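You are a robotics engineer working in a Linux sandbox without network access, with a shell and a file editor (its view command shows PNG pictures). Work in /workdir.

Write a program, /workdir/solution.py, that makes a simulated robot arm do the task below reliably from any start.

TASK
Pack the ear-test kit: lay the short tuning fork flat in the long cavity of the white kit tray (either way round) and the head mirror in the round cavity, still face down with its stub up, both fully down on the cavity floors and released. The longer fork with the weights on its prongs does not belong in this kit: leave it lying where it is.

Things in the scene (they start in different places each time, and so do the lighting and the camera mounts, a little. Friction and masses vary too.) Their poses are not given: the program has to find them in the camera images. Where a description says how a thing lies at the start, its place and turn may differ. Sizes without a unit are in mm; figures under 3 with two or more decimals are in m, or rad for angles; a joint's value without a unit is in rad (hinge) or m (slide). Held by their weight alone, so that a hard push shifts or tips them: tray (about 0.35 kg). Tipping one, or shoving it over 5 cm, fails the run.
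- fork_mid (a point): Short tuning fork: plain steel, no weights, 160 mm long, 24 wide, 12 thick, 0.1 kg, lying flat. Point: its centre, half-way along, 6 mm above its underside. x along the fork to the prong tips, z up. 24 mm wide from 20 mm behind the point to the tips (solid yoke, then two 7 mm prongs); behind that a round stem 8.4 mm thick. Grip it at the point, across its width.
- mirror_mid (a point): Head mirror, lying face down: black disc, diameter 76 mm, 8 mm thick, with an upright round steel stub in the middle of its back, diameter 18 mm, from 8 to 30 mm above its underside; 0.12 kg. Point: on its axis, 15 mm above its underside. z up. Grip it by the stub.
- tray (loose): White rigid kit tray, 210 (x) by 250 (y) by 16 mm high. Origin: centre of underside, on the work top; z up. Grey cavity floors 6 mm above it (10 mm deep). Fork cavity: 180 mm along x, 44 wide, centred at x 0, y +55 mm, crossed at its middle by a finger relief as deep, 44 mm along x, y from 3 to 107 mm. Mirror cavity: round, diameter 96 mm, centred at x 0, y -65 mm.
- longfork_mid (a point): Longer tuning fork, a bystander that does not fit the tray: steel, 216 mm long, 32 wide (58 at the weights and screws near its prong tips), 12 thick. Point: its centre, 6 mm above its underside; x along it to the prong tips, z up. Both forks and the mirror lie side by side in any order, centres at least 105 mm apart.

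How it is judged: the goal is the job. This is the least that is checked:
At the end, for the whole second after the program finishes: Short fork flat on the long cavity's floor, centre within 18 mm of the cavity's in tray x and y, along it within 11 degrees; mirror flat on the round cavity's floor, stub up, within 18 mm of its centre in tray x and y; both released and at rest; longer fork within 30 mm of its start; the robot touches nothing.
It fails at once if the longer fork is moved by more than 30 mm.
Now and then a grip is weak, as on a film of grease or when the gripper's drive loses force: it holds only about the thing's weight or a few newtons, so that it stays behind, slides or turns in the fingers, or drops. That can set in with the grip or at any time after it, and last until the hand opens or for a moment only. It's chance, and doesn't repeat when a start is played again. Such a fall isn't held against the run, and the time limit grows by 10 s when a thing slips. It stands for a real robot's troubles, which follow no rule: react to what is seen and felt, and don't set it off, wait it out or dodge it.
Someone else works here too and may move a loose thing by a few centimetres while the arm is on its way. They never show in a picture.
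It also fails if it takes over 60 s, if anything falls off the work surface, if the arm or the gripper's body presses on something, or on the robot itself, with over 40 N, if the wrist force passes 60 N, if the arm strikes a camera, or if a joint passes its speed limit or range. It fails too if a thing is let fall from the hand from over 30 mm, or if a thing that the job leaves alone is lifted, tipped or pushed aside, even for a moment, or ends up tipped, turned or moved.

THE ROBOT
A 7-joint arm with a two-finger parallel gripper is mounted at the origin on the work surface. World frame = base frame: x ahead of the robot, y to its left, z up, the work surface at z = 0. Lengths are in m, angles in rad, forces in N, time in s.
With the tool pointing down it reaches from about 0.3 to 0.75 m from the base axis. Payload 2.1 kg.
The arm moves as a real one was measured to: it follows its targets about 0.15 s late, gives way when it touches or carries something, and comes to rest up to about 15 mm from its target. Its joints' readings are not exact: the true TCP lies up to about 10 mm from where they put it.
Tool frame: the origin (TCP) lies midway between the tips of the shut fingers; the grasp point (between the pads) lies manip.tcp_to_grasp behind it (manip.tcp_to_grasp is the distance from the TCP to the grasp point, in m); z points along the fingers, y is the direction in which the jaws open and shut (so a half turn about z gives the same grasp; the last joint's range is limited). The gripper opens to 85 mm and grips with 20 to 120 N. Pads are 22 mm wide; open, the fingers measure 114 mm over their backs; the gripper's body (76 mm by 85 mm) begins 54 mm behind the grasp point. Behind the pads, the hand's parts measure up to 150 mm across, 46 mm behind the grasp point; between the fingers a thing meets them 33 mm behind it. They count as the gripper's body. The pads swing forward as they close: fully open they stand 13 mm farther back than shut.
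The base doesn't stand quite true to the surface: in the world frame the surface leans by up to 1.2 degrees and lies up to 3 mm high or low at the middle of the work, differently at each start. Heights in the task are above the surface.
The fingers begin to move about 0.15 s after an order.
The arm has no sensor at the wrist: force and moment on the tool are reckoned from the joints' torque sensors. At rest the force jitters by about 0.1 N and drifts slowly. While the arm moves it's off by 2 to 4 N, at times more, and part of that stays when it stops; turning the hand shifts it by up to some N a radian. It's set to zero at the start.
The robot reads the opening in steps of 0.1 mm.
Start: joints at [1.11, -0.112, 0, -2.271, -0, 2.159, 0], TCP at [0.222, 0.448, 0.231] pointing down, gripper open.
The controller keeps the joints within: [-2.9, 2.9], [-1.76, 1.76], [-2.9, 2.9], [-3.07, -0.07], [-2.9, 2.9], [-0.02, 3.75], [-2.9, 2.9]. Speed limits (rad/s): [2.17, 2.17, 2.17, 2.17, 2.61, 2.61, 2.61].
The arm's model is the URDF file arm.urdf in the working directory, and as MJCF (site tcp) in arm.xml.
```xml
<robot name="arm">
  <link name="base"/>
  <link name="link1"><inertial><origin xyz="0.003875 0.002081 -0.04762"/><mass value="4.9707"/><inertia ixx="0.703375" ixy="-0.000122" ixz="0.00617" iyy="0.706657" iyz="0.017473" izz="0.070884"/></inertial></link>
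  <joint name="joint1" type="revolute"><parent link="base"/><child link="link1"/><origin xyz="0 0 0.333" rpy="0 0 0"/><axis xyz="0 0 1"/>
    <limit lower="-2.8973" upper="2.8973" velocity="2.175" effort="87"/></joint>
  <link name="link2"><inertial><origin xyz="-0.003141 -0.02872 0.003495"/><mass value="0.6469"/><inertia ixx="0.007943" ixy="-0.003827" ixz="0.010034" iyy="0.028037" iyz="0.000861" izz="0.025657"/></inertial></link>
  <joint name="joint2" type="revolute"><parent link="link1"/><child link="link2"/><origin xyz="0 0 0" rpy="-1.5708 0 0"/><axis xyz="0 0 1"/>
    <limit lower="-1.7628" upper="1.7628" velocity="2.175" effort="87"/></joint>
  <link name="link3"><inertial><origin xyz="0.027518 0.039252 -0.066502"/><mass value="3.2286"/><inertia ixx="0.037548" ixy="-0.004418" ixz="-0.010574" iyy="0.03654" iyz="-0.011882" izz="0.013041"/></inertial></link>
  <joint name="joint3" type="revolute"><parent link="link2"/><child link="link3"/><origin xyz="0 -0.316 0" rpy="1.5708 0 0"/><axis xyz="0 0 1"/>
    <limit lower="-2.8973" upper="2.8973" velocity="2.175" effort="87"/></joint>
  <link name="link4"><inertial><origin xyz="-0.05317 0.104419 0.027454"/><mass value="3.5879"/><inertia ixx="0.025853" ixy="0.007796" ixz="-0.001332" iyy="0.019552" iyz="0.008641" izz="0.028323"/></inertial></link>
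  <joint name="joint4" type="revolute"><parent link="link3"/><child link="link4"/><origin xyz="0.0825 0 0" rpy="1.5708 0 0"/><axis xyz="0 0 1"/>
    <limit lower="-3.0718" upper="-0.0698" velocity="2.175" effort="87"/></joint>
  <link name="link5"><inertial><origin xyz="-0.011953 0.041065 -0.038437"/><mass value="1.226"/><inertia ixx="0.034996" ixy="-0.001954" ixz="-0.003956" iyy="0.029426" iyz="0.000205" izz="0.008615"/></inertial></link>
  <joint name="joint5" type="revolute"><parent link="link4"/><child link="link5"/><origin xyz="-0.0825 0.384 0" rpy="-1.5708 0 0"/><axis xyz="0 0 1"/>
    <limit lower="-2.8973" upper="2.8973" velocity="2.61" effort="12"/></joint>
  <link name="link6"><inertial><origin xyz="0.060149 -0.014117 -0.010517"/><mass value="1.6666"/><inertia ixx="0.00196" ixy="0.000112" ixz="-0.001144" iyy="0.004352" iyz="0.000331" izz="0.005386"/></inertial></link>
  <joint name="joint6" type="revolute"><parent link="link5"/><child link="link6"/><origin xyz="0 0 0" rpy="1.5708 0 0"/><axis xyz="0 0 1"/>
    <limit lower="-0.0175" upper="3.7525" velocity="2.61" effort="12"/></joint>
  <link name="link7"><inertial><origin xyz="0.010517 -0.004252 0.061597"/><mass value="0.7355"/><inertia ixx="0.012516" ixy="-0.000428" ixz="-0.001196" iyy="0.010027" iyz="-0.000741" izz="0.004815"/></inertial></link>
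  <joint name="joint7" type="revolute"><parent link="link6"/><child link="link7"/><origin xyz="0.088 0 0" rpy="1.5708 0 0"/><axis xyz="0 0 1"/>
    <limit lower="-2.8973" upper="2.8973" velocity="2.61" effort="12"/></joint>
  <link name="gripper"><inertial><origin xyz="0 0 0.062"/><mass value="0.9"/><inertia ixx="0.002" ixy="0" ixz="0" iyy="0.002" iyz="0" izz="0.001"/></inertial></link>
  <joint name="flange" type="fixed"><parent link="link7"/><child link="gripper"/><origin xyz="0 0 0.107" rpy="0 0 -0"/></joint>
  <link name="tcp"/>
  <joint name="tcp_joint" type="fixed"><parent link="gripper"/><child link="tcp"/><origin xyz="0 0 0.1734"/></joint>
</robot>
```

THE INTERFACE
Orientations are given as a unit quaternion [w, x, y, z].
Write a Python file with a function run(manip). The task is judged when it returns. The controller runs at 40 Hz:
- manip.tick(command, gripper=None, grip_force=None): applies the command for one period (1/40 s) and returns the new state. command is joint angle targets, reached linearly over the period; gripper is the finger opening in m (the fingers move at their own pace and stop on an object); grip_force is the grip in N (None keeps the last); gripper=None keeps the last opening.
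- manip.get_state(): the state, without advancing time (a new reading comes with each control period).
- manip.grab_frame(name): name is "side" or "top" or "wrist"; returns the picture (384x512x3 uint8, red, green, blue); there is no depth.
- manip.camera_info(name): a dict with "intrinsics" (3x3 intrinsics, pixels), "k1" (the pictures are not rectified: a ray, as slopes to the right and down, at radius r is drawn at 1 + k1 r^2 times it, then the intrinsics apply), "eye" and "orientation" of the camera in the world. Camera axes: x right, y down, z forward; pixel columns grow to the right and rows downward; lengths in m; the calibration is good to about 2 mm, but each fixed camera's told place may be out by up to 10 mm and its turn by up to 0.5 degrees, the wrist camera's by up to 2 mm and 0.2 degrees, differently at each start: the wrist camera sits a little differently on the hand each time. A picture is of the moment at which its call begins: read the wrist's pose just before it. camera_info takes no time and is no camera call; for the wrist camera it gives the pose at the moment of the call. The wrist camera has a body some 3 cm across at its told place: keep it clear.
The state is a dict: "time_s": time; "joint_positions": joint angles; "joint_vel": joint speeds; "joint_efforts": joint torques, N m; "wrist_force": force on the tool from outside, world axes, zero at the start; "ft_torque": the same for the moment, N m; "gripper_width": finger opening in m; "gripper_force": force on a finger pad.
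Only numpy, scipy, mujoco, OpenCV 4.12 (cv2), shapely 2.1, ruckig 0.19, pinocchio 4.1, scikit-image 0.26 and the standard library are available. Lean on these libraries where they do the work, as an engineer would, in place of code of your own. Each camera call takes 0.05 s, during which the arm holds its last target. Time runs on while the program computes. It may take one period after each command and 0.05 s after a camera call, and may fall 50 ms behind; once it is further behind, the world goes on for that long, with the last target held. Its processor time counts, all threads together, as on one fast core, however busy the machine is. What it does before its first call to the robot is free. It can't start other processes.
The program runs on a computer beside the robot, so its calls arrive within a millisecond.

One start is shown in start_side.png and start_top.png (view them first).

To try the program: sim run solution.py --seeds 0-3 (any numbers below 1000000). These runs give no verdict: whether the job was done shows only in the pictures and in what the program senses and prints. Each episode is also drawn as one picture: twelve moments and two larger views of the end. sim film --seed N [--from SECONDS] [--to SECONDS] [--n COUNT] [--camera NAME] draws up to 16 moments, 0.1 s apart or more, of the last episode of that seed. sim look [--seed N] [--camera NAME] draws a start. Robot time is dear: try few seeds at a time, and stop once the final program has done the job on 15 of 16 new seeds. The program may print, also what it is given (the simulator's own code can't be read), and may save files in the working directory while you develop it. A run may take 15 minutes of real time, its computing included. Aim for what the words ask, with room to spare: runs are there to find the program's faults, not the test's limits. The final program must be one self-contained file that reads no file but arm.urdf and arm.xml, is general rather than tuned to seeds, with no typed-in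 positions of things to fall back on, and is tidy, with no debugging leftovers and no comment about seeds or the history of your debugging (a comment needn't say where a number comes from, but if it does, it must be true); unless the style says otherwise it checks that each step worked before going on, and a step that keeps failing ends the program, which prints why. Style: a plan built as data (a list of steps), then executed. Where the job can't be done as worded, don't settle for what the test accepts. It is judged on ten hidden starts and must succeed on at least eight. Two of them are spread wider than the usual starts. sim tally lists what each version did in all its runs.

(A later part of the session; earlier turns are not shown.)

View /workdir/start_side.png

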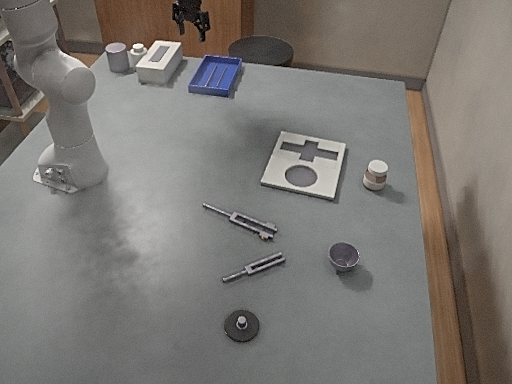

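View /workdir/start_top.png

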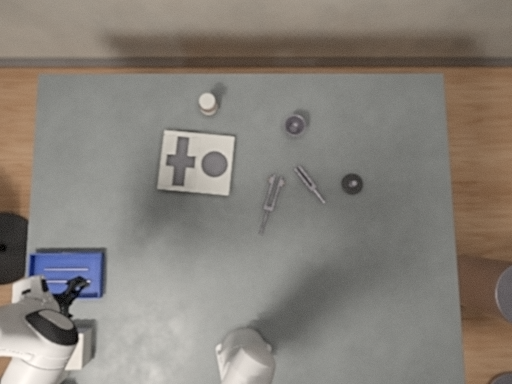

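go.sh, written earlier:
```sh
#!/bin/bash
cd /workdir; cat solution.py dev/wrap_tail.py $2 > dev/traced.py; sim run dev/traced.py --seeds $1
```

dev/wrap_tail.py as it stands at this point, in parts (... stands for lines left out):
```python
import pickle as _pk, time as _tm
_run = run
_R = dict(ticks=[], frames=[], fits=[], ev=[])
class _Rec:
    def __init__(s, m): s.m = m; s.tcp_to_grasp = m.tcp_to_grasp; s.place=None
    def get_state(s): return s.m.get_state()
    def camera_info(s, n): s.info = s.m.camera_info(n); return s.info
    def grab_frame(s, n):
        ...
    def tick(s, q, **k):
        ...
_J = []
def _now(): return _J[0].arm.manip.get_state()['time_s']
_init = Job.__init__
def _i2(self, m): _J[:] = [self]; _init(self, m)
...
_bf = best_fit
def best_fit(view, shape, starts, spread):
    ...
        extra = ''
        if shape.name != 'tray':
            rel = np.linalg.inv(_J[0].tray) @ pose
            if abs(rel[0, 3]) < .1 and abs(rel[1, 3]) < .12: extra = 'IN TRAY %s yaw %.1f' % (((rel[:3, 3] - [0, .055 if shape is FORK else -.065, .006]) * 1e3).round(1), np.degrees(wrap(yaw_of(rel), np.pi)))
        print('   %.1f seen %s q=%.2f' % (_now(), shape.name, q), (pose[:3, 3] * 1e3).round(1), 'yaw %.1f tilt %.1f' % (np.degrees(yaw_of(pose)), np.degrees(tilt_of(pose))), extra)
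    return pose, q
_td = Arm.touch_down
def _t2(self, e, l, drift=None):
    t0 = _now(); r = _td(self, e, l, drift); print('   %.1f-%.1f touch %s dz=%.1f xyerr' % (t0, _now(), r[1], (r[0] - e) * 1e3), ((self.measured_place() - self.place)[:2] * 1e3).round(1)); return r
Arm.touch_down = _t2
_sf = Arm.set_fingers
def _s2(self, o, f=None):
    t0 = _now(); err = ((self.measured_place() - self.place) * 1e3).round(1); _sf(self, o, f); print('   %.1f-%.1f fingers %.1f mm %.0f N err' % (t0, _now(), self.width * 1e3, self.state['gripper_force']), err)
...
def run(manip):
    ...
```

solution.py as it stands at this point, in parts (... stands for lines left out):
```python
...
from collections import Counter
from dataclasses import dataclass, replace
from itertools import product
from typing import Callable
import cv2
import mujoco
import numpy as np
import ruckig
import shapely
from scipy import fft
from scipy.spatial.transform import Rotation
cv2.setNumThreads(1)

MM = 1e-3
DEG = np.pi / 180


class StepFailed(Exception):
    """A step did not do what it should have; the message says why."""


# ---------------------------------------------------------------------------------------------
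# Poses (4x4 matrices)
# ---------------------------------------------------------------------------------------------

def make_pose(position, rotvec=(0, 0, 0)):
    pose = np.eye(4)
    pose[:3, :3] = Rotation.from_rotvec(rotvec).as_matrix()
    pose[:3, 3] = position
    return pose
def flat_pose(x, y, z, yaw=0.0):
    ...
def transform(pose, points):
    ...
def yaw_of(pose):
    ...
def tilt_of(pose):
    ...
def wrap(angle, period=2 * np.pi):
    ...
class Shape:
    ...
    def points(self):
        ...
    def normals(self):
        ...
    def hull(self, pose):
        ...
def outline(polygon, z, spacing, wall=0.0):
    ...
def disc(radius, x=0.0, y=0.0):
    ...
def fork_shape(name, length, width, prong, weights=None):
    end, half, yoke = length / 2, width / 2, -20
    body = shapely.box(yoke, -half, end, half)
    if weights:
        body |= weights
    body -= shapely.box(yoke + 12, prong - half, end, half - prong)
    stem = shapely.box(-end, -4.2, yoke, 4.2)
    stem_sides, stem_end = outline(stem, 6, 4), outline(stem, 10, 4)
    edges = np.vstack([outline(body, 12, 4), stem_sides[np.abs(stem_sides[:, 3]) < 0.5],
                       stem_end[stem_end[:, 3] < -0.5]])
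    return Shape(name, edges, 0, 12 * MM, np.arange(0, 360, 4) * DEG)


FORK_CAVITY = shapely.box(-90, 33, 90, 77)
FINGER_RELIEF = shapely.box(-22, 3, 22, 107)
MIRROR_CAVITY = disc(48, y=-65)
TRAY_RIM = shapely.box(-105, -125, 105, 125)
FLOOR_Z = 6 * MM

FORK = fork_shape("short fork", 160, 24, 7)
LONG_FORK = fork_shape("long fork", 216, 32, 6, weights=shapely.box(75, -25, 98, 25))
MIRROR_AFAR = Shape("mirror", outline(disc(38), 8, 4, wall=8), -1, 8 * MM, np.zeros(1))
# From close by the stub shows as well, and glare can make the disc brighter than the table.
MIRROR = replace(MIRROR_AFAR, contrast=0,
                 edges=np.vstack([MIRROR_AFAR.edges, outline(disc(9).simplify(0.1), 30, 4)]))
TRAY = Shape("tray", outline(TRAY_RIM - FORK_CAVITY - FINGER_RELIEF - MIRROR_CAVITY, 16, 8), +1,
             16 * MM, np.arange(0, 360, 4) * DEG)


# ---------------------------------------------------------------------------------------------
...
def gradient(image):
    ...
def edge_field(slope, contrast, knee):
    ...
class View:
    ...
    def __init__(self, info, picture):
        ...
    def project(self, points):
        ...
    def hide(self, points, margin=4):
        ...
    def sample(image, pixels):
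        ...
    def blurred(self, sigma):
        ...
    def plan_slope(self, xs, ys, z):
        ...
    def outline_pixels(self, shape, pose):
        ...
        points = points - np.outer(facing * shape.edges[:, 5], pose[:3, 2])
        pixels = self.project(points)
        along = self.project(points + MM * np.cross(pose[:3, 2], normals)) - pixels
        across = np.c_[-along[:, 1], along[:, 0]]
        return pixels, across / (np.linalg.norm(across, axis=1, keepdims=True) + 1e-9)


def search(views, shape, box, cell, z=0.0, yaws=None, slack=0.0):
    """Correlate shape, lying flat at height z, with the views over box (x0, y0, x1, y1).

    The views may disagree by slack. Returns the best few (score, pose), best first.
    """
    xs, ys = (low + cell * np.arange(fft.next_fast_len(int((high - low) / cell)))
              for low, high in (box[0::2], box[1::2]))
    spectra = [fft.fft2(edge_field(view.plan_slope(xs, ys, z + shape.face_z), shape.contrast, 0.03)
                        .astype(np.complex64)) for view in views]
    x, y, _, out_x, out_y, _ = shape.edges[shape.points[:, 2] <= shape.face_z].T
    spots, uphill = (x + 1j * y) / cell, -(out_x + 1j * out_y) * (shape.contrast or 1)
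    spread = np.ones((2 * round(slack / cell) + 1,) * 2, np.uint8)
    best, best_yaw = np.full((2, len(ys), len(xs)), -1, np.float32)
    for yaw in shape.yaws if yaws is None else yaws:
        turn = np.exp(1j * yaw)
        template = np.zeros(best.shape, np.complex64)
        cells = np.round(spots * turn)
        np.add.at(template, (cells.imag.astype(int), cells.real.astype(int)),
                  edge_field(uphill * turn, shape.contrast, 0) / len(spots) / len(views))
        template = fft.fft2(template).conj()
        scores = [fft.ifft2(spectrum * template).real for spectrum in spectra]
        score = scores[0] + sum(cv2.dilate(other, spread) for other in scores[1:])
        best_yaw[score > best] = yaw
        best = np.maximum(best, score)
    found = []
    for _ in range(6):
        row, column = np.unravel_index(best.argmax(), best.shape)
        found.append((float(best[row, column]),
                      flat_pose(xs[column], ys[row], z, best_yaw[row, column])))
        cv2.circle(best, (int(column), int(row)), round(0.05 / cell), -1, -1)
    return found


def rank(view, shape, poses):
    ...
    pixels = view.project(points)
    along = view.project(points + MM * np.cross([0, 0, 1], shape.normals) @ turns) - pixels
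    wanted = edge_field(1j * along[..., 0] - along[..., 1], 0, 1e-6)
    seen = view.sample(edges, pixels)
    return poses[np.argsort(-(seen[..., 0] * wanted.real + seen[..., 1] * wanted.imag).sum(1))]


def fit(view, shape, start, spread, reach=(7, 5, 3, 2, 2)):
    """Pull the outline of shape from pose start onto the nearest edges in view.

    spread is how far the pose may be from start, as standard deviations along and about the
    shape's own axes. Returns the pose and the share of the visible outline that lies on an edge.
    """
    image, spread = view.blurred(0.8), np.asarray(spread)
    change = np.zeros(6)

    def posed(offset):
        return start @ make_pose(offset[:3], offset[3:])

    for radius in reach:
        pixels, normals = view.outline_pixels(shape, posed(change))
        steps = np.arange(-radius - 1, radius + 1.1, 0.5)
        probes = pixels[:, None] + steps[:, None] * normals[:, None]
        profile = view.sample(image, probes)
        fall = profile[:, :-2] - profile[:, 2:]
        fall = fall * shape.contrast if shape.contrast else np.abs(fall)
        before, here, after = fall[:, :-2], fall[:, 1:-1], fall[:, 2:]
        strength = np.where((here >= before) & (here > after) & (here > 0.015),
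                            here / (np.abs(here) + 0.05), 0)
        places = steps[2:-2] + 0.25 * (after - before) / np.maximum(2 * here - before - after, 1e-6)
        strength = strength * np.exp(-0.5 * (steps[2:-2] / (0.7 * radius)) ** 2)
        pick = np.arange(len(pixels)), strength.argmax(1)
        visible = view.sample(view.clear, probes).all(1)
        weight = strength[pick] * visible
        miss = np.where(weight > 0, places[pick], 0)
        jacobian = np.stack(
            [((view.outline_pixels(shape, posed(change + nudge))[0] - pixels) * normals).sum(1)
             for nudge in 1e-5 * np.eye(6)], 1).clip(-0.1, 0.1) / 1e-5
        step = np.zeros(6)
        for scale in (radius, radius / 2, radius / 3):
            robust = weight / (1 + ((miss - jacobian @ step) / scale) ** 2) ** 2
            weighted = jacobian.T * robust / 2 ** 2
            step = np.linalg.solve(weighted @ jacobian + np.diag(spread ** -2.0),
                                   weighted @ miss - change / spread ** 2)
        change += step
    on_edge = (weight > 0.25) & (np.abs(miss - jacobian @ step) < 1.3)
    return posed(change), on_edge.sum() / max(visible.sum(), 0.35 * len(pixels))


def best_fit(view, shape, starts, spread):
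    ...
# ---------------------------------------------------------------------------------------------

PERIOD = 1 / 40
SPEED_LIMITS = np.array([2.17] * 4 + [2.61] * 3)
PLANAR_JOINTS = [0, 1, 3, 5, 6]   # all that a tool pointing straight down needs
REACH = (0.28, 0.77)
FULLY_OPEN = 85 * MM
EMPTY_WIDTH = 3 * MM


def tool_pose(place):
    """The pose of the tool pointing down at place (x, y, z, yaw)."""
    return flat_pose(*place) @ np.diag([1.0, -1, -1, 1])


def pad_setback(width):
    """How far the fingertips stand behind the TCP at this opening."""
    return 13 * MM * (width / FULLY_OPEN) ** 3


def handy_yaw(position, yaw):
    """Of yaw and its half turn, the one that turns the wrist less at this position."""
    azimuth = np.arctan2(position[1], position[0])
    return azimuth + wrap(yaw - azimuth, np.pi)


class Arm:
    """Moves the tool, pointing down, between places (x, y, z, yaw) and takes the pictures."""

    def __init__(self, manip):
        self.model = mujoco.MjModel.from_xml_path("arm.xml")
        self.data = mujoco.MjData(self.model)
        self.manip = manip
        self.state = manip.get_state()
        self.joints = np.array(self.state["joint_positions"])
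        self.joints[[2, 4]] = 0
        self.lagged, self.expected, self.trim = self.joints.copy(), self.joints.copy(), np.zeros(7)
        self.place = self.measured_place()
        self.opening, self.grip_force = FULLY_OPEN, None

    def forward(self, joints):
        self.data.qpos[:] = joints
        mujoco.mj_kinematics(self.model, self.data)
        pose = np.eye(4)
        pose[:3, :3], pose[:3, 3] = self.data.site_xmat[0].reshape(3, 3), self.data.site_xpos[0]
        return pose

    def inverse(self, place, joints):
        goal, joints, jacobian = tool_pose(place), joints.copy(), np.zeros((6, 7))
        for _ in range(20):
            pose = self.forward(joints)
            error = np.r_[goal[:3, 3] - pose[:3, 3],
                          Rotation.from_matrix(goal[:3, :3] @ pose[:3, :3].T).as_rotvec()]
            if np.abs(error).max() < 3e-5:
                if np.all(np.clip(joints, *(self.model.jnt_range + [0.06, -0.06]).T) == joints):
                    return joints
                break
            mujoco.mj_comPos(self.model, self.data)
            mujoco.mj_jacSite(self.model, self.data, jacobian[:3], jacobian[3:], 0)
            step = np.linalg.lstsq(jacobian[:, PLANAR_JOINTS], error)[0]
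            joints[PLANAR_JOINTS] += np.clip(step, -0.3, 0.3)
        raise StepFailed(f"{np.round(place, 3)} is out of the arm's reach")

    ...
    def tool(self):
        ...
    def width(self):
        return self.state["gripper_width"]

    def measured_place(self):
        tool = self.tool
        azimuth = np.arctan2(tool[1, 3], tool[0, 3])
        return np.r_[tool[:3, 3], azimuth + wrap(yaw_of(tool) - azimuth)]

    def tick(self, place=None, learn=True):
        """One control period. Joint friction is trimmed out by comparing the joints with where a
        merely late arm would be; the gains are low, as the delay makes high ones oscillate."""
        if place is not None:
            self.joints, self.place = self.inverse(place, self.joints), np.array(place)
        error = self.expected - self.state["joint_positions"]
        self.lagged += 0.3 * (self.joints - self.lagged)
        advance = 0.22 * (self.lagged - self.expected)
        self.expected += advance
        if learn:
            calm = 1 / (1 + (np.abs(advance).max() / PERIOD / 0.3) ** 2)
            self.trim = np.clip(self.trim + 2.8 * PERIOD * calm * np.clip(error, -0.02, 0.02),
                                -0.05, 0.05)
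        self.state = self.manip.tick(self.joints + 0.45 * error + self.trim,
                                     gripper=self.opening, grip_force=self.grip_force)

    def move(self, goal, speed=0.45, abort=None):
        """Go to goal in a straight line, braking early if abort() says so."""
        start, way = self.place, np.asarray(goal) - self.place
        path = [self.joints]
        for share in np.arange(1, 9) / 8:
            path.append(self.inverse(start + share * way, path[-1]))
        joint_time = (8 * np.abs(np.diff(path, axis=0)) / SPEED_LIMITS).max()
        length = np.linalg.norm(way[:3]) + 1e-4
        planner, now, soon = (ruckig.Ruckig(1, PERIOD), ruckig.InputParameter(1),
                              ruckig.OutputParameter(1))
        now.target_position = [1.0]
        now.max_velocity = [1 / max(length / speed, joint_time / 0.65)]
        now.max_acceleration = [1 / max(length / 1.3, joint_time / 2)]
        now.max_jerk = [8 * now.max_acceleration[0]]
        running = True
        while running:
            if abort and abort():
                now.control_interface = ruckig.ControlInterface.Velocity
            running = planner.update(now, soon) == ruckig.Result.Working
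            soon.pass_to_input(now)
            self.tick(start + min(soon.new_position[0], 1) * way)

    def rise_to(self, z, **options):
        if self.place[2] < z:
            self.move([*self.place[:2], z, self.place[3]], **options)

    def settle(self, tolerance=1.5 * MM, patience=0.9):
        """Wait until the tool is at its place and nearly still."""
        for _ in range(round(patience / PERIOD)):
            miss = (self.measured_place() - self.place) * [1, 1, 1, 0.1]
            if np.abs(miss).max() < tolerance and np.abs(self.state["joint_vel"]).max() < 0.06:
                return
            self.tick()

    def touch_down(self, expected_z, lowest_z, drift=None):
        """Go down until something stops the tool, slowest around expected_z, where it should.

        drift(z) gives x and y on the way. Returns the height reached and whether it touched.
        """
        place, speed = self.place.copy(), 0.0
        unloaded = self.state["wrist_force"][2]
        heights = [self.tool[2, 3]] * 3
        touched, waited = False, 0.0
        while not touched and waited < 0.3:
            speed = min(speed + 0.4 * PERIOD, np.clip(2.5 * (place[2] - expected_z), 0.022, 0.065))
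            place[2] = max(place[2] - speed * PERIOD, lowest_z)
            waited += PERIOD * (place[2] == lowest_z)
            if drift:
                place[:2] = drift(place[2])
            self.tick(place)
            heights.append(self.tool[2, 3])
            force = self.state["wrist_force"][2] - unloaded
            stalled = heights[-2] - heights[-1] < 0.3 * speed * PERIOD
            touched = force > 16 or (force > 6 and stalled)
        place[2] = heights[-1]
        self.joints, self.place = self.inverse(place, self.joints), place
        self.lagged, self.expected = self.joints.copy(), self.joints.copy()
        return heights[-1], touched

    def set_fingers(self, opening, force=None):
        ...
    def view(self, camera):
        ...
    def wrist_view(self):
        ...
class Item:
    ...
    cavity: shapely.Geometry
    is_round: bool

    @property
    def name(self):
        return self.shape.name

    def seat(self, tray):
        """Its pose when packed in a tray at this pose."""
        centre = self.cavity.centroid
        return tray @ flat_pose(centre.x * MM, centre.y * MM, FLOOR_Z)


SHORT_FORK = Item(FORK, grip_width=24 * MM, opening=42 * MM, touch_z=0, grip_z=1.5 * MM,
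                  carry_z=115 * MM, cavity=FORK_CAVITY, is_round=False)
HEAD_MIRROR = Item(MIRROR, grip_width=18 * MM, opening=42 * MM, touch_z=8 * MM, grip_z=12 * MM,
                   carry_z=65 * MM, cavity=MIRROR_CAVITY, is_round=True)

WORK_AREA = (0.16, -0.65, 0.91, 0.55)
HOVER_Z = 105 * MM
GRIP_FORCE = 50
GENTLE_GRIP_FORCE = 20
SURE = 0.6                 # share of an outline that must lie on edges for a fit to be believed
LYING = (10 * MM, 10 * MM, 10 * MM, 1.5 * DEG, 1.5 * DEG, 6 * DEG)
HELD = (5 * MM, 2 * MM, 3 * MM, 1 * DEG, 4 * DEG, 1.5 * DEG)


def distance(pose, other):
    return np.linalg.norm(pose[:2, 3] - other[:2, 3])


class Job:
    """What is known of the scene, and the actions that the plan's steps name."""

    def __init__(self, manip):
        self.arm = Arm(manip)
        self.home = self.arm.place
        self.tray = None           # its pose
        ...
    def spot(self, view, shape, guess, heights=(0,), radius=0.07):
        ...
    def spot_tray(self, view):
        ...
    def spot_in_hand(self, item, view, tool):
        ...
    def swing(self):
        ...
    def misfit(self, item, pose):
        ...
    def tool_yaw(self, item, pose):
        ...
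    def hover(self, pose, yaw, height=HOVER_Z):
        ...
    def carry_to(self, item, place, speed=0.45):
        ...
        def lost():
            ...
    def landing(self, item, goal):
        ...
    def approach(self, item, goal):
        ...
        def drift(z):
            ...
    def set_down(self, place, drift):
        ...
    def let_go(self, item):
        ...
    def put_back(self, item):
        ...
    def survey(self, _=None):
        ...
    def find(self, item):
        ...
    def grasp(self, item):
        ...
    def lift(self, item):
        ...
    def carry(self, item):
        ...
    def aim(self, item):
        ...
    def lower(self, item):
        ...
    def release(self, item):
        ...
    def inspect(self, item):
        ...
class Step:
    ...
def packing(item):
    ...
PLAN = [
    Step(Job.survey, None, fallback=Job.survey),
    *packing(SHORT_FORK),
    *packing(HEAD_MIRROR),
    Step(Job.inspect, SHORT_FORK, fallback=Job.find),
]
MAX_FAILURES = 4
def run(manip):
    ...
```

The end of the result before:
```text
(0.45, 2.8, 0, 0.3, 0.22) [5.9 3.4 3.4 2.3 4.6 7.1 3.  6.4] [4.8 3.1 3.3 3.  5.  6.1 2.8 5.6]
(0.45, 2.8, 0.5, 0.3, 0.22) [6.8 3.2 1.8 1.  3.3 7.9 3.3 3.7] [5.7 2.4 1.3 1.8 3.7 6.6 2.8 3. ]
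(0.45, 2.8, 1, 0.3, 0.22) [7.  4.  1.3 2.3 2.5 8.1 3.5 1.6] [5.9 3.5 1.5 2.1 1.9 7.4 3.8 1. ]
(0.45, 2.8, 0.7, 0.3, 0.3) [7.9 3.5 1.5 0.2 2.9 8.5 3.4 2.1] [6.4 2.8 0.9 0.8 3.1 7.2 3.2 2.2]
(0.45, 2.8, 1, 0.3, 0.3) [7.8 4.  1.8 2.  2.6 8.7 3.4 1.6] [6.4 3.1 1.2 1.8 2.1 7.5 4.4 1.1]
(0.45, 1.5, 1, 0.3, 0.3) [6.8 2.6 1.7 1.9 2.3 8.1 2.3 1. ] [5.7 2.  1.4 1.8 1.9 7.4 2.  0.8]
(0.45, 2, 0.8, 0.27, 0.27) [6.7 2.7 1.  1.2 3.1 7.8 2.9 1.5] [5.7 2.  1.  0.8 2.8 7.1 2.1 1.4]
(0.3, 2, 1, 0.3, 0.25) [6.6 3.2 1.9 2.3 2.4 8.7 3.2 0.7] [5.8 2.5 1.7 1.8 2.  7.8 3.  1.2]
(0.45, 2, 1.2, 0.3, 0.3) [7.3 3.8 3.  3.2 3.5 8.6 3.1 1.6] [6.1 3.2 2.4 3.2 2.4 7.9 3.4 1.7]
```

```bash
cd /workdir; python - <<'E'
s=open('solution.py').read()
def rep(a,b,n=1):
    global s
    assert s.count(a)>=1,a
    s=s.replace(a,b)
rep('''    """A step did not do what it should have; the message says why."""
''','''    """A step did not do what it should have; the message says why."""


class GripFailed(StepFailed):
    """The thing has left the fingers or shifted too far in them: it must be picked up anew."""
''')
rep('''    stem = shapely.box(-end, -4.2, yoke, 4.2)
''','''    body = body.buffer(-BEVEL, join_style="mitre")
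    stem = shapely.box(BEVEL - end, -4.2, yoke, 4.2)
''')
rep('''FORK_CAVITY = shapely''','''BEVEL = 0.4   # mm: rounded edges make a face look this much smaller
FORK_CAVITY = shapely''')
rep('outline(disc(38), 8, 4, wall=8)','outline(disc(38 - BEVEL), 8, 4, wall=8)')
rep('outline(disc(9).simplify(0.1), 30, 4)','outline(disc(9 - BEVEL).simplify(0.1), 30, 4)')
rep('''def search(views, shape, box, cell, z=0.0, yaws=None, slack=0.0):''','''def search(views, shape, box, cell, z=0.0, apart=0.05, slack=0.0):''')
rep('''The views may disagree by slack. Returns the best few (score, pose), best first.''','''The views may disagree by slack. Returns the best few (score, pose), at least apart from one
    another, best first.''')
rep('shape.yaws if yaws is None else yaws','shape.yaws')
rep('round(0.05 / cell)','round(apart / cell)')
rep('''    on_edge = (weight > 0.25) & (np.abs(miss - jacobian @ step) < 1.3)
    return posed(change), on_edge.sum() / max(visible.sum(), 0.35 * len(pixels))''','''    tolerance = 0.85 * MM * view.intrinsics[0, 0] / np.linalg.norm(view.eye - start[:3, 3])
    on_edge = (weight > 0.25) & (np.abs(miss - jacobian @ step) < tolerance)
    return posed(change), on_edge.sum() / max(visible.sum(), 0.27 * len(pixels))''')
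rep('reach=(7, 5, 3, 2, 2)','reach=(7, 5, 4, 3, 3)')
rep('''def handy_yaw(position, yaw):
    """Of yaw and its half turn, the one that turns the wrist less at this position."""
    azimuth = np.arctan2(position[1], position[0])
    return azimuth + wrap(yaw - azimuth, np.pi)


''','')
rep('''EMPTY_WIDTH = 3 * MM
''','''EMPTY_WIDTH = 3 * MM
# Roughly how the arm's own controller and joints behave.
JOINT_STIFFNESS = np.diag([50.0, 45, 45, 25, 35, 35, 10])
TOOL_STIFFNESS = np.diag([450.0] * 3 + [12.0] * 3)
JOINT_FRICTION = np.array([0.9, 1.1, 0, 0.5, 0, 1.0, 0.25])
''')
rep('''        self.lagged, self.expected, self.trim = self.joints.copy(), self.joints.copy(), np.zeros(7)
''','''        self.lagged, self.expected = self.joints.copy(), self.joints.copy()
        self.trim, self.heading = np.zeros(7), np.zeros(7)
''')
rep('''    def inverse(self, place, joints):
        goal, joints, jacobian = tool_pose(place), joints.copy(), np.zeros((6, 7))''','''    def jacobian(self, joints):
        jacobian = np.zeros((6, 7))
        self.forward(joints)
        mujoco.mj_comPos(self.model, self.data)
        mujoco.mj_jacSite(self.model, self.data, jacobian[:3], jacobian[3:], 0)
        return jacobian

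    def inverse(self, place, joints):
        goal, joints = tool_pose(place), joints.copy()''')
rep('''            mujoco.mj_comPos(self.model, self.data)
            mujoco.mj_jacSite(self.model, self.data, jacobian[:3], jacobian[3:], 0)
            step = np.linalg.lstsq(jacobian[:, PLANAR_JOINTS], error)[0]''','''            step = np.linalg.lstsq(self.jacobian(joints)[:, PLANAR_JOINTS], error)[0]''')
a=s.index('    def tick(self'); b=s.index('    def move(self')
s=s[:a]+'''    def handy_yaw(self, position, yaw):
        """Of yaw and its half turn, the nearer one, unless that twists the wrist far round."""
        azimuth = np.arctan2(position[1], position[0])
        nearer = self.place[3] + wrap(yaw - self.place[3], np.pi)
        return nearer if abs(nearer - azimuth) < 100 * DEG else azimuth + wrap(yaw - azimuth, np.pi)

    def tick(self, place=None, learn=True):
        """One control period. The targets lead the joints by enough to overcome their friction.
        What error remains, against an arm that is merely late, is trimmed out with low gains:
        the delay makes high ones oscillate."""
        if place is not None:
            joints = self.inverse(place, self.joints)
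            self.heading = np.clip(self.heading + (joints - self.joints) / 3e-4, -1, 1)
            self.joints, self.place = joints, np.array(place)
        jacobian = self.jacobian(self.joints)
        lead = np.linalg.solve(jacobian.T @ TOOL_STIFFNESS @ jacobian + JOINT_STIFFNESS,
                               JOINT_FRICTION * self.heading)
        error = self.expected - self.state["joint_positions"]
        self.lagged += 0.27 * (self.joints - self.lagged)
        advance = 0.27 * (self.lagged - self.expected)
        self.expected += advance
        if learn:
            calm = 1 / (1 + (np.abs(advance).max() / PERIOD / 0.3) ** 2)
            self.trim = np.clip(self.trim + 2.2 * PERIOD * calm * np.clip(error, -0.02, 0.02),
                                -0.05, 0.05)
        self.state = self.manip.tick(self.joints + lead + 0.45 * error + self.trim,
                                     gripper=self.opening, grip_force=self.grip_force)

'''+s[b:]
rep('''def touch_down(self, expected_z, lowest_z, drift=None):''','''def touch_down(self, expected_z, drift=None, abort=None):''')
rep('''        drift(z) gives x and y on the way. Returns the height reached and whether it touched.
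        """
        place, speed = self.place.copy(), 0.0''','''        drift(z) gives x and y on the way. Returns whether it touched.
        """
        place, speed, lowest_z = self.place.copy(), 0.0, expected_z - 16 * MM''')
rep('''heights = [self.tool[2, 3]] * 3
''','''heights = [self.tool[2, 3]]
''')
rep('while not touched and waited < 0.3:','while not touched and waited < 0.3 and not (abort and abort()):')
rep('return heights[-1], touched','return touched')
rep('def settle(self, tolerance=1.5 * MM, patience=0.9)','def settle(self, tolerance, patience=0.8)')
a=s.index('class Job:')
s=s[:a]+'''class Job:
    """What is known of the scene, and the actions that the plan's steps name."""

    def __init__(self, manip):
        self.arm = Arm(manip)
        self.home = self.arm.place
        self.tray = None           # its pose
        self.guesses = {}          # item: poses at which to look for it, likeliest first
        self.lying = {}            # item: its pose when last measured on the table or tray
        self.in_hand = None        # pose of the gripped item in the tool frame
        self.trail = []            # the tool's poses while the gripped item was still felt
        self.goal = None           # the pose at which the gripped item is to be set down
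        self.packed = set()
        self.obstructed = Counter()

    # Seeing

    def spot(self, view, shape, guess, heights=(0,), radius=0.09):
        """Measure shape lying within radius of guess, at any turn. None if it isn't there."""
        half = np.abs(shape.points[:, :2]).max() + radius
        box = (*guess[:2, 3] - half, *guess[:2, 3] + half)
        cell = 3 * MM if shape is TRAY else 1.5 * MM
        hits = [hit for height in heights
                for hit in search([view], shape, box, cell, guess[2, 3] + height, 4 * cell)]
        starts = [pose for _, pose in sorted(hits, key=lambda hit: -hit[0])[:6]]
        pose, quality = best_fit(view, shape, [guess, *starts], LYING)
        return pose if quality >= SURE else None

    def spot_tray(self, view):
        tray = self.spot(view, TRAY, self.tray, heights=(-8 * MM, 0, 8 * MM))
        if tray is None:
            raise StepFailed("the tray is not to be seen where it was")
        self.tray = tray

    def spot_in_hand(self, item, view, tool):
        """Measure the gripped item, which may have slid or swung between the pads. If it can't
        be made out, the last measurement stands."""
        upright = np.diag([1.0, -1, -1, 1]) @ flat_pose(0, 0, 0, np.pi * (self.in_hand[0, 0] < 0))
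        pitches = np.arange(-15, 16, 5) if item.is_round else np.arange(-64, 65, 4)
        swings = np.array([swung(pitch * DEG) @ upright for pitch in pitches])
        slides = np.array([flat_pose(x * MM, 0, z * MM - item.grip_z)
                           for x, z in product(range(-24, 25, 3), (-6, -3, 0, 4))])
        poses = tool @ (swings[:, None] @ slides).reshape(-1, 4, 4)
        starts = [tool @ self.in_hand, *rank(view, item.shape, poses)[:4]]
        pose, quality = best_fit(view, item.shape, starts, HELD)
        if quality >= SURE:
            self.in_hand = np.linalg.inv(tool) @ pose

    def swing(self):
        """How far the gripped item has swung from level; positive if it dips along the tool's x."""
        return np.arctan2(self.in_hand[0, 2], -self.in_hand[2, 2])

    def misfit(self, item, pose):
        """Why item at pose is not packed, or None if it is."""
        in_tray = np.linalg.inv(self.tray) @ pose
        rim = shapely.MultiPoint(transform(in_tray, item.shape.points)[:, :2] / MM)
        if not item.cavity.buffer(-2).contains(rim):
            return "is not well inside its cavity"
        if in_tray[2, 3] > FLOOR_Z + 6 * MM or tilt_of(in_tray) > 5 * DEG:
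            return "is not flat on its cavity's floor"
        return None

    # Handling

    def tool_yaw(self, item, pose):
        """The tool's yaw for gripping item at pose; a round thing needs no turning on its way."""
        return self.arm.handy_yaw(pose[:3, 3], yaw_of(self.tray if item.is_round else pose))

    def grip_place(self, item, height):
        """The tool's place for gripping item, but height above it."""
        pose = self.lying[item]
        point = transform(pose, (0, 0, item.grip_z + PAD_CONTACT))
        x, y, _ = transform(np.linalg.inv(self.tray), point)
        if not item.is_round and FINGER_RELIEF.contains(shapely.Point(x / MM, y / MM)):
            # Lying in the tray already: keep the fingers clear of the finger relief's walls.
            along = pose[:3, 0] * (pose[:3, 0] @ self.tray[:3, 0])
            point -= along * np.clip(x, -7 * MM, 7 * MM)
        return np.r_[point[:2], pose[2, 3] + height, self.tool_yaw(item, pose)]

    def hover(self, pose, yaw, height=HOVER_Z):
        """Go where the wrist camera has pose in the middle of its view."""
        x, y = transform(flat_pose(*pose[:3, 3], yaw), (-20 * MM, 0, 0))[:2]
        self.arm.rise_to(pose[2, 3] + 0.6 * height)
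        self.arm.opening = FULLY_OPEN
        self.arm.move([x, y, pose[2, 3] + height, yaw])
        self.arm.settle(10 * MM)

    def hand_empty(self, item):
        if self.arm.width > item.grip_width - 4 * MM:
            self.trail.append(self.arm.tool)
        return self.arm.width < EMPTY_WIDTH

    def check_holding(self, item):
        """If the fingers have lost item, note where it should have landed."""
        if self.hand_empty(item):
            before, last = self.trail[-2:]
            x, y = last[:2, 3] + (last - before)[:2, 3] / PERIOD * FALL_TIME
            self.guesses[item] = [flat_pose(x, y, self.tray[2, 3], yaw_of(last))]
            self.in_hand = None
            raise GripFailed(f"the {item.name} slipped out of the fingers")

    def carry_to(self, item, place, speed=0.3, tolerance=4 * MM):
        self.arm.move(place, speed, abort=lambda: self.hand_empty(item))
        self.arm.settle(tolerance)
        self.check_holding(item)

    def carry_over(self, item, pose):
        """Take item up to its carrying height and then above pose."""
        arm, z = self.arm, self.tray[2, 3] + item.carry_z + item.grip_z
        if arm.place[2] < z - 5 * MM:
            arm.move([*arm.place[:2], z, arm.place[3]], abort=lambda: self.hand_empty(item))
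            self.check_holding(item)
        self.carry_to(item, [*pose[:2, 3], z, self.tool_yaw(item, pose)], tolerance=10 * MM)

    def landing(self, item):
        """The tool's place when the gripped item lies flat at the goal."""
        held = swung(-self.swing()) @ self.in_hand
        yaw = self.tool_yaw(item, self.goal)
        if not item.is_round:
            yaw += wrap(yaw_of(held), np.pi)
        x, y, z = self.goal[:3, 3] - transform(tool_pose((0, 0, 0, yaw)), held[:3, 3])
        return np.array([x, y, max(z, self.goal[2, 3]), yaw])

    def dip(self, item):
        """How much lower the gripped item's low end hangs than if it were level."""
        return item.half_length * abs(np.sin(self.swing()))

    def above_landing(self, item, place, z):
        """The tool's x and y at height z on its way down to place. A swung item's low end comes
        down where it belongs; the tool then follows an arc about it, which turns the item level."""
        height = np.clip(z - place[2], 0, self.dip(item))
        shift = np.sign(self.swing()) * (item.half_length - np.sqrt(item.half_length**2 - height**2))
        return place[:2] + shift * np.array([np.cos(place[3]), np.sin(place[3])])

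    def approach(self, item, clearance):
        place = self.landing(item)
        z = place[2] + self.dip(item) + clearance
        self.carry_to(item, [*self.above_landing(item, place, z), z, place[3]])

    def set_down(self, item):
        """Lower the gripped item until it rests. Returns how far above the goal that was."""
        arm, place = self.arm, self.landing(item)
        if abs(self.swing()) > 8 * DEG:
            arm.grip_force = GENTLE_GRIP_FORCE
        touched = arm.touch_down(place[2], lambda z: self.above_landing(item, place, z),
                                 abort=lambda: self.hand_empty(item))
        self.check_holding(item)
        if not touched:
            raise StepFailed(f"felt nothing under the {item.name}")
        return arm.place[2] - place[2]

    def let_go(self, item):
        self.arm.set_fingers(item.opening)
        self.in_hand = None
        self.arm.rise_to(self.arm.place[2] + 16 * MM, speed=0.05)

    def put_back(self, item):
        """Return a badly gripped item to where it was picked up."""
        self.goal = self.lying[item]
        if distance(self.arm.tool, self.goal) > 30 * MM:
            self.carry_over(item, self.goal)
            self.spot_in_hand(item, *self.arm.wrist_view())
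        room = self.arm.place[2] - self.landing(item)[2] - self.dip(item)
        self.approach(item, min(room, CLEARANCE))
        self.set_down(item)
        self.let_go(item)

    def aim(self, item):
        """Measure the item in the hand and the tray in one picture, and set the goal from them."""
        view, tool = self.arm.wrist_view()
        self.spot_in_hand(item, view, tool)
        view.hide(item.shape.hull(tool @ self.in_hand))
        self.spot_tray(view)
        self.goal = item.seat(self.tray)
        if not item.is_round:
            off_centre = (swung(-self.swing()) @ self.in_hand)[0, 3]
            if abs(off_centre) > 12 * MM or self.arm.width < item.grip_width - 6 * MM:
                raise GripFailed(f"the {item.name} has slid too far in the fingers")
            # An off-centre grip shares out the room at the fork's ends and beside the fingers.
            along = np.sign(np.cos(self.tool_yaw(item, self.goal) - yaw_of(self.goal)))
            self.goal = self.goal @ flat_pose(along * off_centre / 2, 0, 0)

    # The plan's actions. Each checks its own outcome and raises StepFailed if that is wrong.

    def survey(self, _=None):
        """Find everything roughly with the fixed cameras, the arm being out of their way."""
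        if self.tray is not None:
            self.arm.rise_to(HOVER_Z)
            self.arm.move(self.home)
        views = [self.arm.view("top"), self.arm.view("side")]
        seen = {}
        for shape in (TRAY, MIRROR_AFAR, LONG_FORK, FORK):
            hits = search(views, shape, WORK_AREA, (5 if shape is TRAY else 3) * MM, slack=27 * MM)
            seen[shape] = [pose for score, pose in hits
                           if score > 0.25 and REACH[0] < np.hypot(*pose[:2, 3]) < REACH[1]][:3]
            if seen[shape]:
                for view in views:
                    view.hide(shape.hull(seen[shape][0]))
        if not seen[TRAY]:
            raise StepFailed("the fixed cameras don't show the tray within reach")
        self.tray = seen[TRAY][0]
        # The short fork may also have been taken for the long one, or have fallen on the tray.
        self.guesses = {SHORT_FORK: seen[FORK] + seen[LONG_FORK][:1] + [self.tray],
                        HEAD_MIRROR: seen[MIRROR_AFAR] + [self.tray]}

    def find(self, item):
        """With an empty hand, go over item and measure where it lies."""
        if self.in_hand is not None:
            self.put_back(item)
        if not self.guesses[item]:
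            self.survey()
        while self.guesses[item]:
            guess = self.guesses[item].pop(0)
            self.hover(guess, self.tool_yaw(item, guess))
            view, _ = self.arm.wrist_view()
            pose = self.spot(view, item.shape, guess, np.array([-8, 0, 8, 16]) * MM)
            if pose is not None:
                self.lying[item], self.guesses[item] = pose, [pose]
                if distance(pose, item.seat(self.tray)) < 30 * MM:
                    self.spot_tray(view)
                    if not self.misfit(item, pose):
                        self.packed.add(item)
                return
        raise StepFailed(f"the {item.name} is not where it was expected")

    def grasp(self, item):
        """Line up just above item, feel for the surface beside it and close the fingers."""
        arm = self.arm
        arm.opening = item.opening - 7 * MM * (self.obstructed[item] % 2)
        for _ in range(4):
            place = self.grip_place(item, 45 * MM)
            arm.move(place)
            arm.settle(4 * MM)
            pose = self.spot(arm.wrist_view()[0], item.shape, self.lying[item], radius=0.05)
            if pose is None:
                raise StepFailed(f"the {item.name} is no longer under the hand")
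            self.lying[item], self.guesses[item] = pose, [pose]
            if same_place(self.grip_place(item, 45 * MM), place):
                break
        else:
            raise StepFailed(f"the {item.name} does not keep still")

        place = self.grip_place(item, 0)
        arm.move([*place[:2], arm.place[2] - 3 * MM, place[3]])
        reach = item.touch_z - pad_setback(arm.opening)
        touched = arm.touch_down(pose[2, 3] + reach)
        underside = arm.place[2] - reach
        if not touched or underside > pose[2, 3] + 10 * MM:
            self.obstructed[item] += 1
            raise StepFailed(f"the fingers did not get down beside the {item.name}")
        arm.move([*arm.place[:2], underside + item.grip_z, arm.place[3]])
        arm.settle(1.5 * MM, patience=0.5)

        arm.set_fingers(0, GRIP_FORCE)
        width, force = arm.width, arm.state["gripper_force"]
        if abs(width - item.grip_width) > 5 * MM or force < 0.4 * GRIP_FORCE:
            self.obstructed[item] += width < EMPTY_WIDTH
            if width > EMPTY_WIDTH:
                self.let_go(item)
            raise GripFailed(f"poor grip on the {item.name}: {width / MM:.1f} mm, {force:.0f} N")
        yaw = arm.place[3] if item.is_round else yaw_of(pose)
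        self.lying[item] = flat_pose(*pose[:2, 3], underside, yaw)
        self.in_hand = np.linalg.inv(arm.tool) @ self.lying[item]
        self.trail = [arm.tool] * 2

    def lift(self, item):
        """Lift item a little and see that it has come along unchanged."""
        gripped = self.in_hand
        self.carry_to(item, self.arm.place + [0, 0, 30 * MM, 0], speed=0.08, tolerance=8 * MM)
        self.spot_in_hand(item, *self.arm.wrist_view())
        slid_along, _, slid_down = self.in_hand[:3, 3] - gripped[:3, 3]
        if abs(slid_along) > 8 * MM or slid_down > 6 * MM or abs(self.swing()) > 14 * DEG:
            raise GripFailed(f"the {item.name} slid or turned in the fingers")

    def carry(self, item):
        """Take item over its cavity."""
        self.carry_over(item, item.seat(self.tray))

    def line_up(self, item):
        """Bring item just above its cavity, looking again until nothing has moved."""
        self.aim(item)
        for _ in range(4):
            before = self.landing(item)
            self.approach(item, CLEARANCE)
            self.aim(item)
            if same_place(self.landing(item), before):
                return
        raise StepFailed("the tray or the grip does not keep still")

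    def lower(self, item):
        """Lower item onto its cavity's floor."""
        self.approach(item, CLEARANCE - 3 * MM)
        above = self.set_down(item)
        if above > 6.5 * MM:
            raise StepFailed(f"the {item.name} came to rest {above / MM:.0f} mm above the floor")

    def release(self, item):
        self.let_go(item)
        if self.arm.width < item.opening - 5 * MM:
            raise StepFailed("the fingers did not open")

    def inspect(self, item):
        """Look at the tray from above: item must lie in its cavity."""
        self.packed.discard(item)
        yaw = self.arm.handy_yaw(self.tray[:3, 3], yaw_of(self.tray))
        self.hover(self.tray, yaw, HOVER_Z + 25 * MM)
        view, _ = self.arm.wrist_view()
        self.guesses[item] = [item.seat(self.tray)]
        self.spot_tray(view)
        pose = self.spot(view, item.shape, item.seat(self.tray), (0, 8 * MM), radius=0.05)
        if pose is None:
            raise StepFailed(f"the {item.name} is not to be seen in the tray")
        self.guesses[item] = [pose]
        if fault := self.misfit(item, pose):
            raise StepFailed(f"the {item.name} {fault}")
        self.packed.add(item)


# ---------------------------------------------------------------------------------------------
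# The plan
# ---------------------------------------------------------------------------------------------

@dataclass(frozen=True)
class Step:
    """An action on an item. If it fails, the plan goes back to the fallback action for that item,
    or to finding the item if the grip was at fault."""
    action: Callable
    item: Item | None
    fallback: Callable


def packing(item):
    return [
        Step(Job.find, item, fallback=Job.find),
        Step(Job.grasp, item, fallback=Job.find),
        Step(Job.lift, item, fallback=Job.find),
        Step(Job.carry, item, fallback=Job.find),
        Step(Job.line_up, item, fallback=Job.carry),
        Step(Job.lower, item, fallback=Job.carry),
        Step(Job.release, item, fallback=Job.release),
        Step(Job.inspect, item, fallback=Job.find),
    ]


PLAN = [
    Step(Job.survey, None, fallback=Job.survey),
    *packing(SHORT_FORK),
    *packing(HEAD_MIRROR),
    Step(Job.inspect, SHORT_FORK, fallback=Job.find),
]
MAX_FAILURES = 4


def run(manip):
    job, failures, index = Job(manip), Counter(), 0
    while index < len(PLAN):
        step = PLAN[index]
        try:
            if step.item not in job.packed or step.action is Job.inspect:
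                step.action(job, step.item)
            index += 1
        except StepFailed as reason:
            failures[step] += 1
            print(f"{job.arm.state['time_s']:.1f} s: {step.action.__name__} failed: {reason}")
            if failures[step] == MAX_FAILURES:
                print(f"Giving up: {step.action.__name__} has failed {MAX_FAILURES} times.")
                return
            resume = Job.find if isinstance(reason, GripFailed) else step.fallback
            index = [(s.action, s.item) for s in PLAN].index((resume, step.item))
    print("The short fork and the mirror were both seen lying in their cavities.")
'''
rep('''    def seat(self, tray):''','''    @property
    def half_length(self):
        return self.shape.points[:, 0].max()

    def seat(self, tray):''')
rep('''GRIP_FORCE = 50
GENTLE_GRIP_FORCE = 20
''','''CLEARANCE = 32 * MM        # of a held item above its goal for the last look
PAD_CONTACT = 5 * MM       # how far behind the fingertips the pads press
FALL_TIME = 0.15
GRIP_FORCE = 50
GENTLE_GRIP_FORCE = 20     # lets a swung item turn level as it is set down
''')
rep('''class Job:''','''def same_place(place, other):
    return np.all(np.abs(place - other) < [4 * MM, 4 * MM, 8 * MM, 3 * DEG])


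def swung(angle):
    """A turn about the line between the pads, in the tool frame, that lowers the +x side."""
    pivot = flat_pose(0, 0, -PAD_CONTACT)
    return pivot @ make_pose((0, 0, 0), (0, -angle, 0)) @ np.linalg.inv(pivot)


class Job:''')
open('solution.py','w').write(s)
w=open('dev/wrap_tail.py').read()
w=w.replace("def _t2(self, e, l, drift=None):","def _t2(self, e, *a, **k):").replace("_td(self, e, l, drift)","_td(self, e, *a, **k)").replace("r[1], (r[0] - e)","r, (self.place[2] - e)")
open('dev/wrap_tail.py','w').write(w)
E
python - <<'E'
import os; os.chdir('/workdir')
import sys; sys.path.insert(0,'.')
from solution import *
class M:
    def get_state(s): return dict(joint_positions=np.array([1.11,-.112,0,-2.271,0,2.159,0]))
a=Arm(M())
for r in (.24,.26,.28,.3,.75,.77,.79):
    for z in (-.02,.13,.16):
        try:
            q=a.joints
            for u in np.linspace(0,1,9): q=a.inverse(a.place+u*(np.array([r*.8,r*.6,z,0])-a.place),q)
            print(r,z,q.round(2))
        except StepFailed as e: print(r,z,e)
j=Job.__new__(Job); j.in_hand=swung(.3)@np.diag([1.,-1,-1,1]); print(j.swing(), transform(j.in_hand,(0.08,0,0)))
E
dev/go.sh 1-3
```

```text
0.24 -0.02 [0.2   0.22  0.043 0.278] is out of the arm's reach
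0.24 0.13 [0.196 0.182 0.143 0.139] is out of the arm's reach
0.24 0.16 [0.196 0.182 0.169 0.139] is out of the arm's reach
0.26 -0.02 [0.21  0.192 0.011 0.139] is out of the arm's reach
0.26 0.13 [0.21  0.192 0.143 0.139] is out of the arm's reach
0.26 0.16 [0.208 0.156 0.16  0.   ] is out of the arm's reach
0.28 -0.02 [0.224 0.203 0.011 0.139] is out of the arm's reach
0.28 0.13 [0.224 0.168 0.13  0.   ] is out of the arm's reach
0.28 0.16 [0.224 0.168 0.16  0.   ] is out of the arm's reach
0.3 -0.02 [ 0.64  0.09  0.   -3.    0.    3.09  0.64]
0.3 0.13 [ 0.64 -0.58  0.   -3.    0.    2.41  0.64]
0.3 0.16 [ 0.64 -0.67  0.   -2.96  0.    2.29  0.64]
0.75 -0.02 [ 0.64  1.    0.   -1.25  0.    2.24  0.64]
0.75 0.13 [ 0.64  0.77  0.   -1.24  0.    2.02  0.64]
0.75 0.16 [ 0.64  0.75  0.   -1.21  0.    1.96  0.64]
0.77 -0.02 [ 0.64  1.08  0.   -1.08  0.    2.17  0.64]
0.77 0.13 [ 0.64  0.87  0.   -1.08  0.    1.95  0.64]
0.77 0.16 [ 0.64  0.85  0.   -1.04  0.    1.89  0.64]
0.79 -0.02 [ 0.64  1.2   0.   -0.86  0.    2.06  0.64]
0.79 0.13 [ 0.64  1.    0.   -0.85  0.    1.85  0.64]
0.79 0.16 [ 0.64  0.99  0.   -0.79  0.    1.78  0.64]
0.30000000000000004 [0.07494932 0.         0.0234183 ]
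seed 1: ran (33.82 s, 2.05 s of it while the program computed)
  peaks (forces smoothed over 0.04 s; joint_speed as a share of its limit): {'wrist_N': 9.49, 'joint_speed': 0.47}
  printed:
       3.1 seen short fork q=0.91 [627.1 -82.    6.6] yaw -138.7 tilt 0.5 
       4.3 seen short fork q=0.95 [627.3 -81.9   4.2] yaw -138.9 tilt 0.9 
       4.5-6.0 touch True dz=-2.3 xyerr [-1.   0.4]
       6.7-7.1 fingers 22.3 mm 53 N err [ 1.7 -0.1  0.9 -0.6]
       8.1 held short fork q=0.94 [2.8 1.8 2.2] yaw -178.8 swing 2.8
       10.9 held short fork q=0.99 [2.8 2.1 3. ] yaw -178.8 swing 2.6
       11.1 seen tray q=1.00 [582.3 286.6   4. ] yaw 14.0 tilt 0.3 
       12.3 held short fork q=0.98 [2.9 2.1 3. ] yaw -178.8 swing 2.2
       12.4 seen tray q=0.98 [581.3 287.3   3.1] yaw 14.1 tilt 0.3 
       12.7-14.1 touch True dz=-0.8 xyerr [-0.2  0.2]
       14.1-14.5 fingers 42.0 mm 0 N err [-0.2  0.2  0.   1.5]
       16.6 seen tray q=1.00 [580.6 285.5   3.5] yaw 13.9 tilt 0.9 
       16.8 seen short fork q=0.90 [570.6 339.4   6.7] yaw -166.3 tilt 0.1 IN TRAY [ 3.3 -0.3 -1.9] yaw -0.2
       19.0 seen mirror q=1.00 [ 504.  -430.4    2.4] yaw -0.0 tilt 1.4 
       20.2 seen mirror q=1.00 [ 503.3 -429.9    3.2] yaw -0.0 tilt 2.1 
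       20.4-21.6 touch True dz=1.3 xyerr [-2.1  2. ]
       22.1-22.6 fingers 15.8 mm 49 N err [ 1.3 -0.9  1.5 -0. ]
       23.3 held mirror q=0.95 [ 1.1  2.1 14.2] yaw -0.0 swing -1.3
       26.6 held mirror q=1.00 [-1.   2.3 13.5] yaw -0.0 swing 2.2
       26.8 seen tray q=1.00 [577.6 284.7   2. ] yaw 13.9 tilt 1.4 
       27.6 held mirror q=0.95 [-0.   2.7 14. ] yaw -0.0 swing 3.5
       27.7 seen tray q=1.00 [577.4 285.3   1.8] yaw 13.9 tilt 1.3 
       27.9-29.3 touch True dz=-1.7 xyerr [ 0.  -0.2]
       29.3-29.7 fingers 42.0 mm 0 N err [ 0.  -0.2  0.   1.2]
       31.8 seen tray q=1.00 [580.1 285.6   3.4] yaw 13.9 tilt 1.0 
       31.8 seen mirror q=0.97 [596.4 220.8   6.9] yaw 13.9 tilt 0.9 IN TRAY [ 0.2 -1.8 -3.7] yaw -0.0
       32.4 seen tray q=1.00 [580.3 285.2   3.2] yaw 13.9 tilt 1.0 
       32.5 seen short fork q=0.88 [570.8 332.6   9.3] yaw -166.3 tilt 0.5 IN TRAY [ 2.2 -6.8  1. ] yaw -0.2
    The short fork and the mirror were both seen lying in their cavities.
    saved data/run_1799220030.pkl end 32.5
seed 2: ran (31.72 s, 2.07 s of it while the program computed)
  peaks (forces smoothed over 0.04 s; joint_speed as a share of its limit): {'wrist_N': 14.57, 'joint_speed': 0.59}; upsets: ['fork was moved 19 mm at 2.0 s']
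  printed:
       3.0 seen short fork q=0.89 [ 452.5 -116.2    0.4] yaw 55.8 tilt 0.2 
       4.1 seen short fork q=0.93 [ 452.7 -115.7    0.6] yaw 56.1 tilt 0.3 
       4.3-5.7 touch True dz=-0.4 xyerr [-1.3  0.4]
       5.9-6.3 fingers 22.4 mm 51 N err [ 1.3 -0.4 -1.  -0.3]
       7.2 held short fork q=0.97 [-1.2  0.8  5. ] yaw -0.3 swing 4.6
       9.9 held short fork q=0.91 [-0.9  0.6  3.4] yaw -0.3 swing 3.9
       10.1 seen tray q=1.00 [535.5 203.3   6.2] yaw -10.7 tilt 0.9 
       11.3 held short fork q=0.95 [-0.7  0.5  2.8] yaw -0.5 swing 3.0
       11.4 seen tray q=0.95 [534.4 204.4   5.6] yaw -10.6 tilt 1.1 
       11.7-13.0 touch True dz=0.4 xyerr [0.3 0.3]
       13.0-13.4 fingers 42.0 mm 0 N err [0.3 0.3 0.  0.5]
       15.6 seen tray q=0.99 [534.1 204.    6.4] yaw -10.7 tilt 1.0 
       15.7 seen short fork q=0.83 [545.5 257.4  12.8] yaw -9.9 tilt 0.7 IN TRAY [ 1.4 -0.4  0.1] yaw 0.8
       17.6 seen mirror q=0.99 [ 612.7 -293.4   -2.1] yaw 0.0 tilt 0.6 
       18.7 seen mirror q=0.99 [ 612.8 -292.6   -2.6] yaw -0.0 tilt 0.6 
       19.0-20.1 touch True dz=2.3 xyerr [-2.9  1.3]
       20.7-21.1 fingers 15.9 mm 49 N err [ 1.3 -0.7  1.4  1.3]
       21.8 held mirror q=0.97 [-1.2  0.4 17.6] yaw 0.0 swing 10.1
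       24.5 held mirror q=0.95 [-1.4  1.  16. ] yaw 0.0 swing 9.5
       24.6 seen tray q=0.99 [531.  204.1   5.3] yaw -10.6 tilt 0.8 
       25.3 held mirror q=0.95 [-1.2  1.2 16.4] yaw 0.0 swing 9.3
       25.5 seen tray q=0.97 [531.  204.8   5.7] yaw -10.6 tilt 0.9 
       25.7-27.2 touch True dz=-4.2 xyerr [ 0.1 -0.2]
       27.2-27.7 fingers 42.0 mm 0 N err [ 0.1 -0.2  0.   1.7]
       29.7 seen tray q=0.99 [533.8 204.1   6.1] yaw -10.7 tilt 0.9 
       29.8 seen mirror q=0.94 [520.4 139.7   8.3] yaw 0.0 tilt 0.4 IN TRAY [-1.1 -0.8 -3.6] yaw 10.7
       30.3 seen tray q=0.99 [533.8 203.9   6.1] yaw -10.7 tilt 1.0 
       30.4 seen short fork q=0.86 [545.3 257.4  12.9] yaw -9.8 tilt 0.7 IN TRAY [ 1.4 -0.4  0.6] yaw 0.9
    The short fork and the mirror were both seen lying in their cavities.
    saved data/run_1799220031.pkl end 30.4
seed 3: ran (32.21 s, 2.08 s of it while the program computed)
  peaks (forces smoothed over 0.04 s; joint_speed as a share of its limit): {'wrist_N': 9.41, 'joint_speed': 0.6}; upsets: ['fork was moved 25 mm at 2.5 s']
  printed:
       3.7 seen short fork q=0.98 [ 478.5 -406.6   -0.7] yaw 36.4 tilt 0.5 
       4.6 seen short fork q=1.00 [ 480.  -404.9    0.4] yaw 36.5 tilt 0.7 
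       4.9-6.3 touch True dz=-1.8 xyerr [-0.6  0.3]
       6.5-6.9 fingers 22.3 mm 52 N err [ 1.3 -1.2 -1.1 -0.2]
       7.8 held short fork q=0.99 [-3.4  0.2 -0.1] yaw 0.6 swing 10.9
       11.2 held short fork q=0.98 [-2.3  0.4 -0.6] yaw -0.0 swing 6.5
       11.3 seen tray q=0.99 [618.3 105.3   5.7] yaw 3.5 tilt 1.4 
       12.5 held short fork q=0.95 [-1.5  0.5  0.7] yaw -0.3 swing 6.3
       12.7 seen tray q=0.93 [618.1 106.7   4.9] yaw 3.5 tilt 1.7 
       12.9-14.2 touch True dz=2.1 xyerr [-0.4  0.5]
       14.2-14.6 fingers 42.0 mm 0 N err [-0.4  0.5  0.  -0.4]
       16.8 seen tray q=0.99 [616.9 105.1   5.4] yaw 3.4 tilt 2.0 
       16.9 seen short fork q=0.95 [615.4 159.3  13.1] yaw 4.8 tilt 0.1 IN TRAY [ 2.  -1.   2.5] yaw 1.4
       18.3 seen mirror q=0.95 [ 520.4 -153.5   -1.5] yaw 0.0 tilt 0.8 
       19.7 seen mirror q=0.99 [ 520.3 -152.7   -1.3] yaw 0.0 tilt 1.2 
       19.9-21.1 touch True dz=0.9 xyerr [-2.2  0.7]
       21.7-22.1 fingers 15.9 mm 49 N err [ 1.5 -0.3  1.1 -0.5]
       23.0 held mirror q=1.00 [ 1.2  1.3 13.7] yaw -0.0 swing -1.2
       24.9 held mirror q=1.00 [ 1.8  1.6 14.5] yaw -0.0 swing -1.8
       25.0 seen tray q=0.95 [614.1 105.2   3.8] yaw 3.5 tilt 2.2 
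       25.8 held mirror q=0.97 [ 2.   2.  15.3] yaw -0.0 swing -1.7
       25.9 seen tray q=0.97 [614.1 105.8   3.8] yaw 3.5 tilt 2.1 
       26.2-27.7 touch True dz=-4.6 xyerr [ 0. -0.]
       27.7-28.1 fingers 42.0 mm 0 N err [ 0.  -0.   0.  -2.1]
       30.2 seen tray q=0.99 [616.6 105.5   5.2] yaw 3.4 tilt 2.1 
       30.2 seen mirror q=0.97 [620.9  39.9   7.8] yaw -0.0 tilt 1.2 IN TRAY [ 0.4 -0.8 -4.5] yaw -3.4
       30.8 seen tray q=0.99 [616.7 105.    5.1] yaw 3.4 tilt 2.1 
       30.9 seen short fork q=0.95 [615.8 159.2  11.3] yaw 4.7 tilt 1.4 IN TRAY [ 2.6 -1.   1.1] yaw 1.3
    The short fork and the mirror were both seen lying in their cavities.
    saved data/run_1799220028.pkl end 30.9
seed 1 drawn, picture: /workdir/pics/film_23_1.png
seed 2 drawn, picture: /workdir/pics/film_23_2.png
seed 3 drawn, picture: /workdir/pics/film_23_3.png
3 run
```

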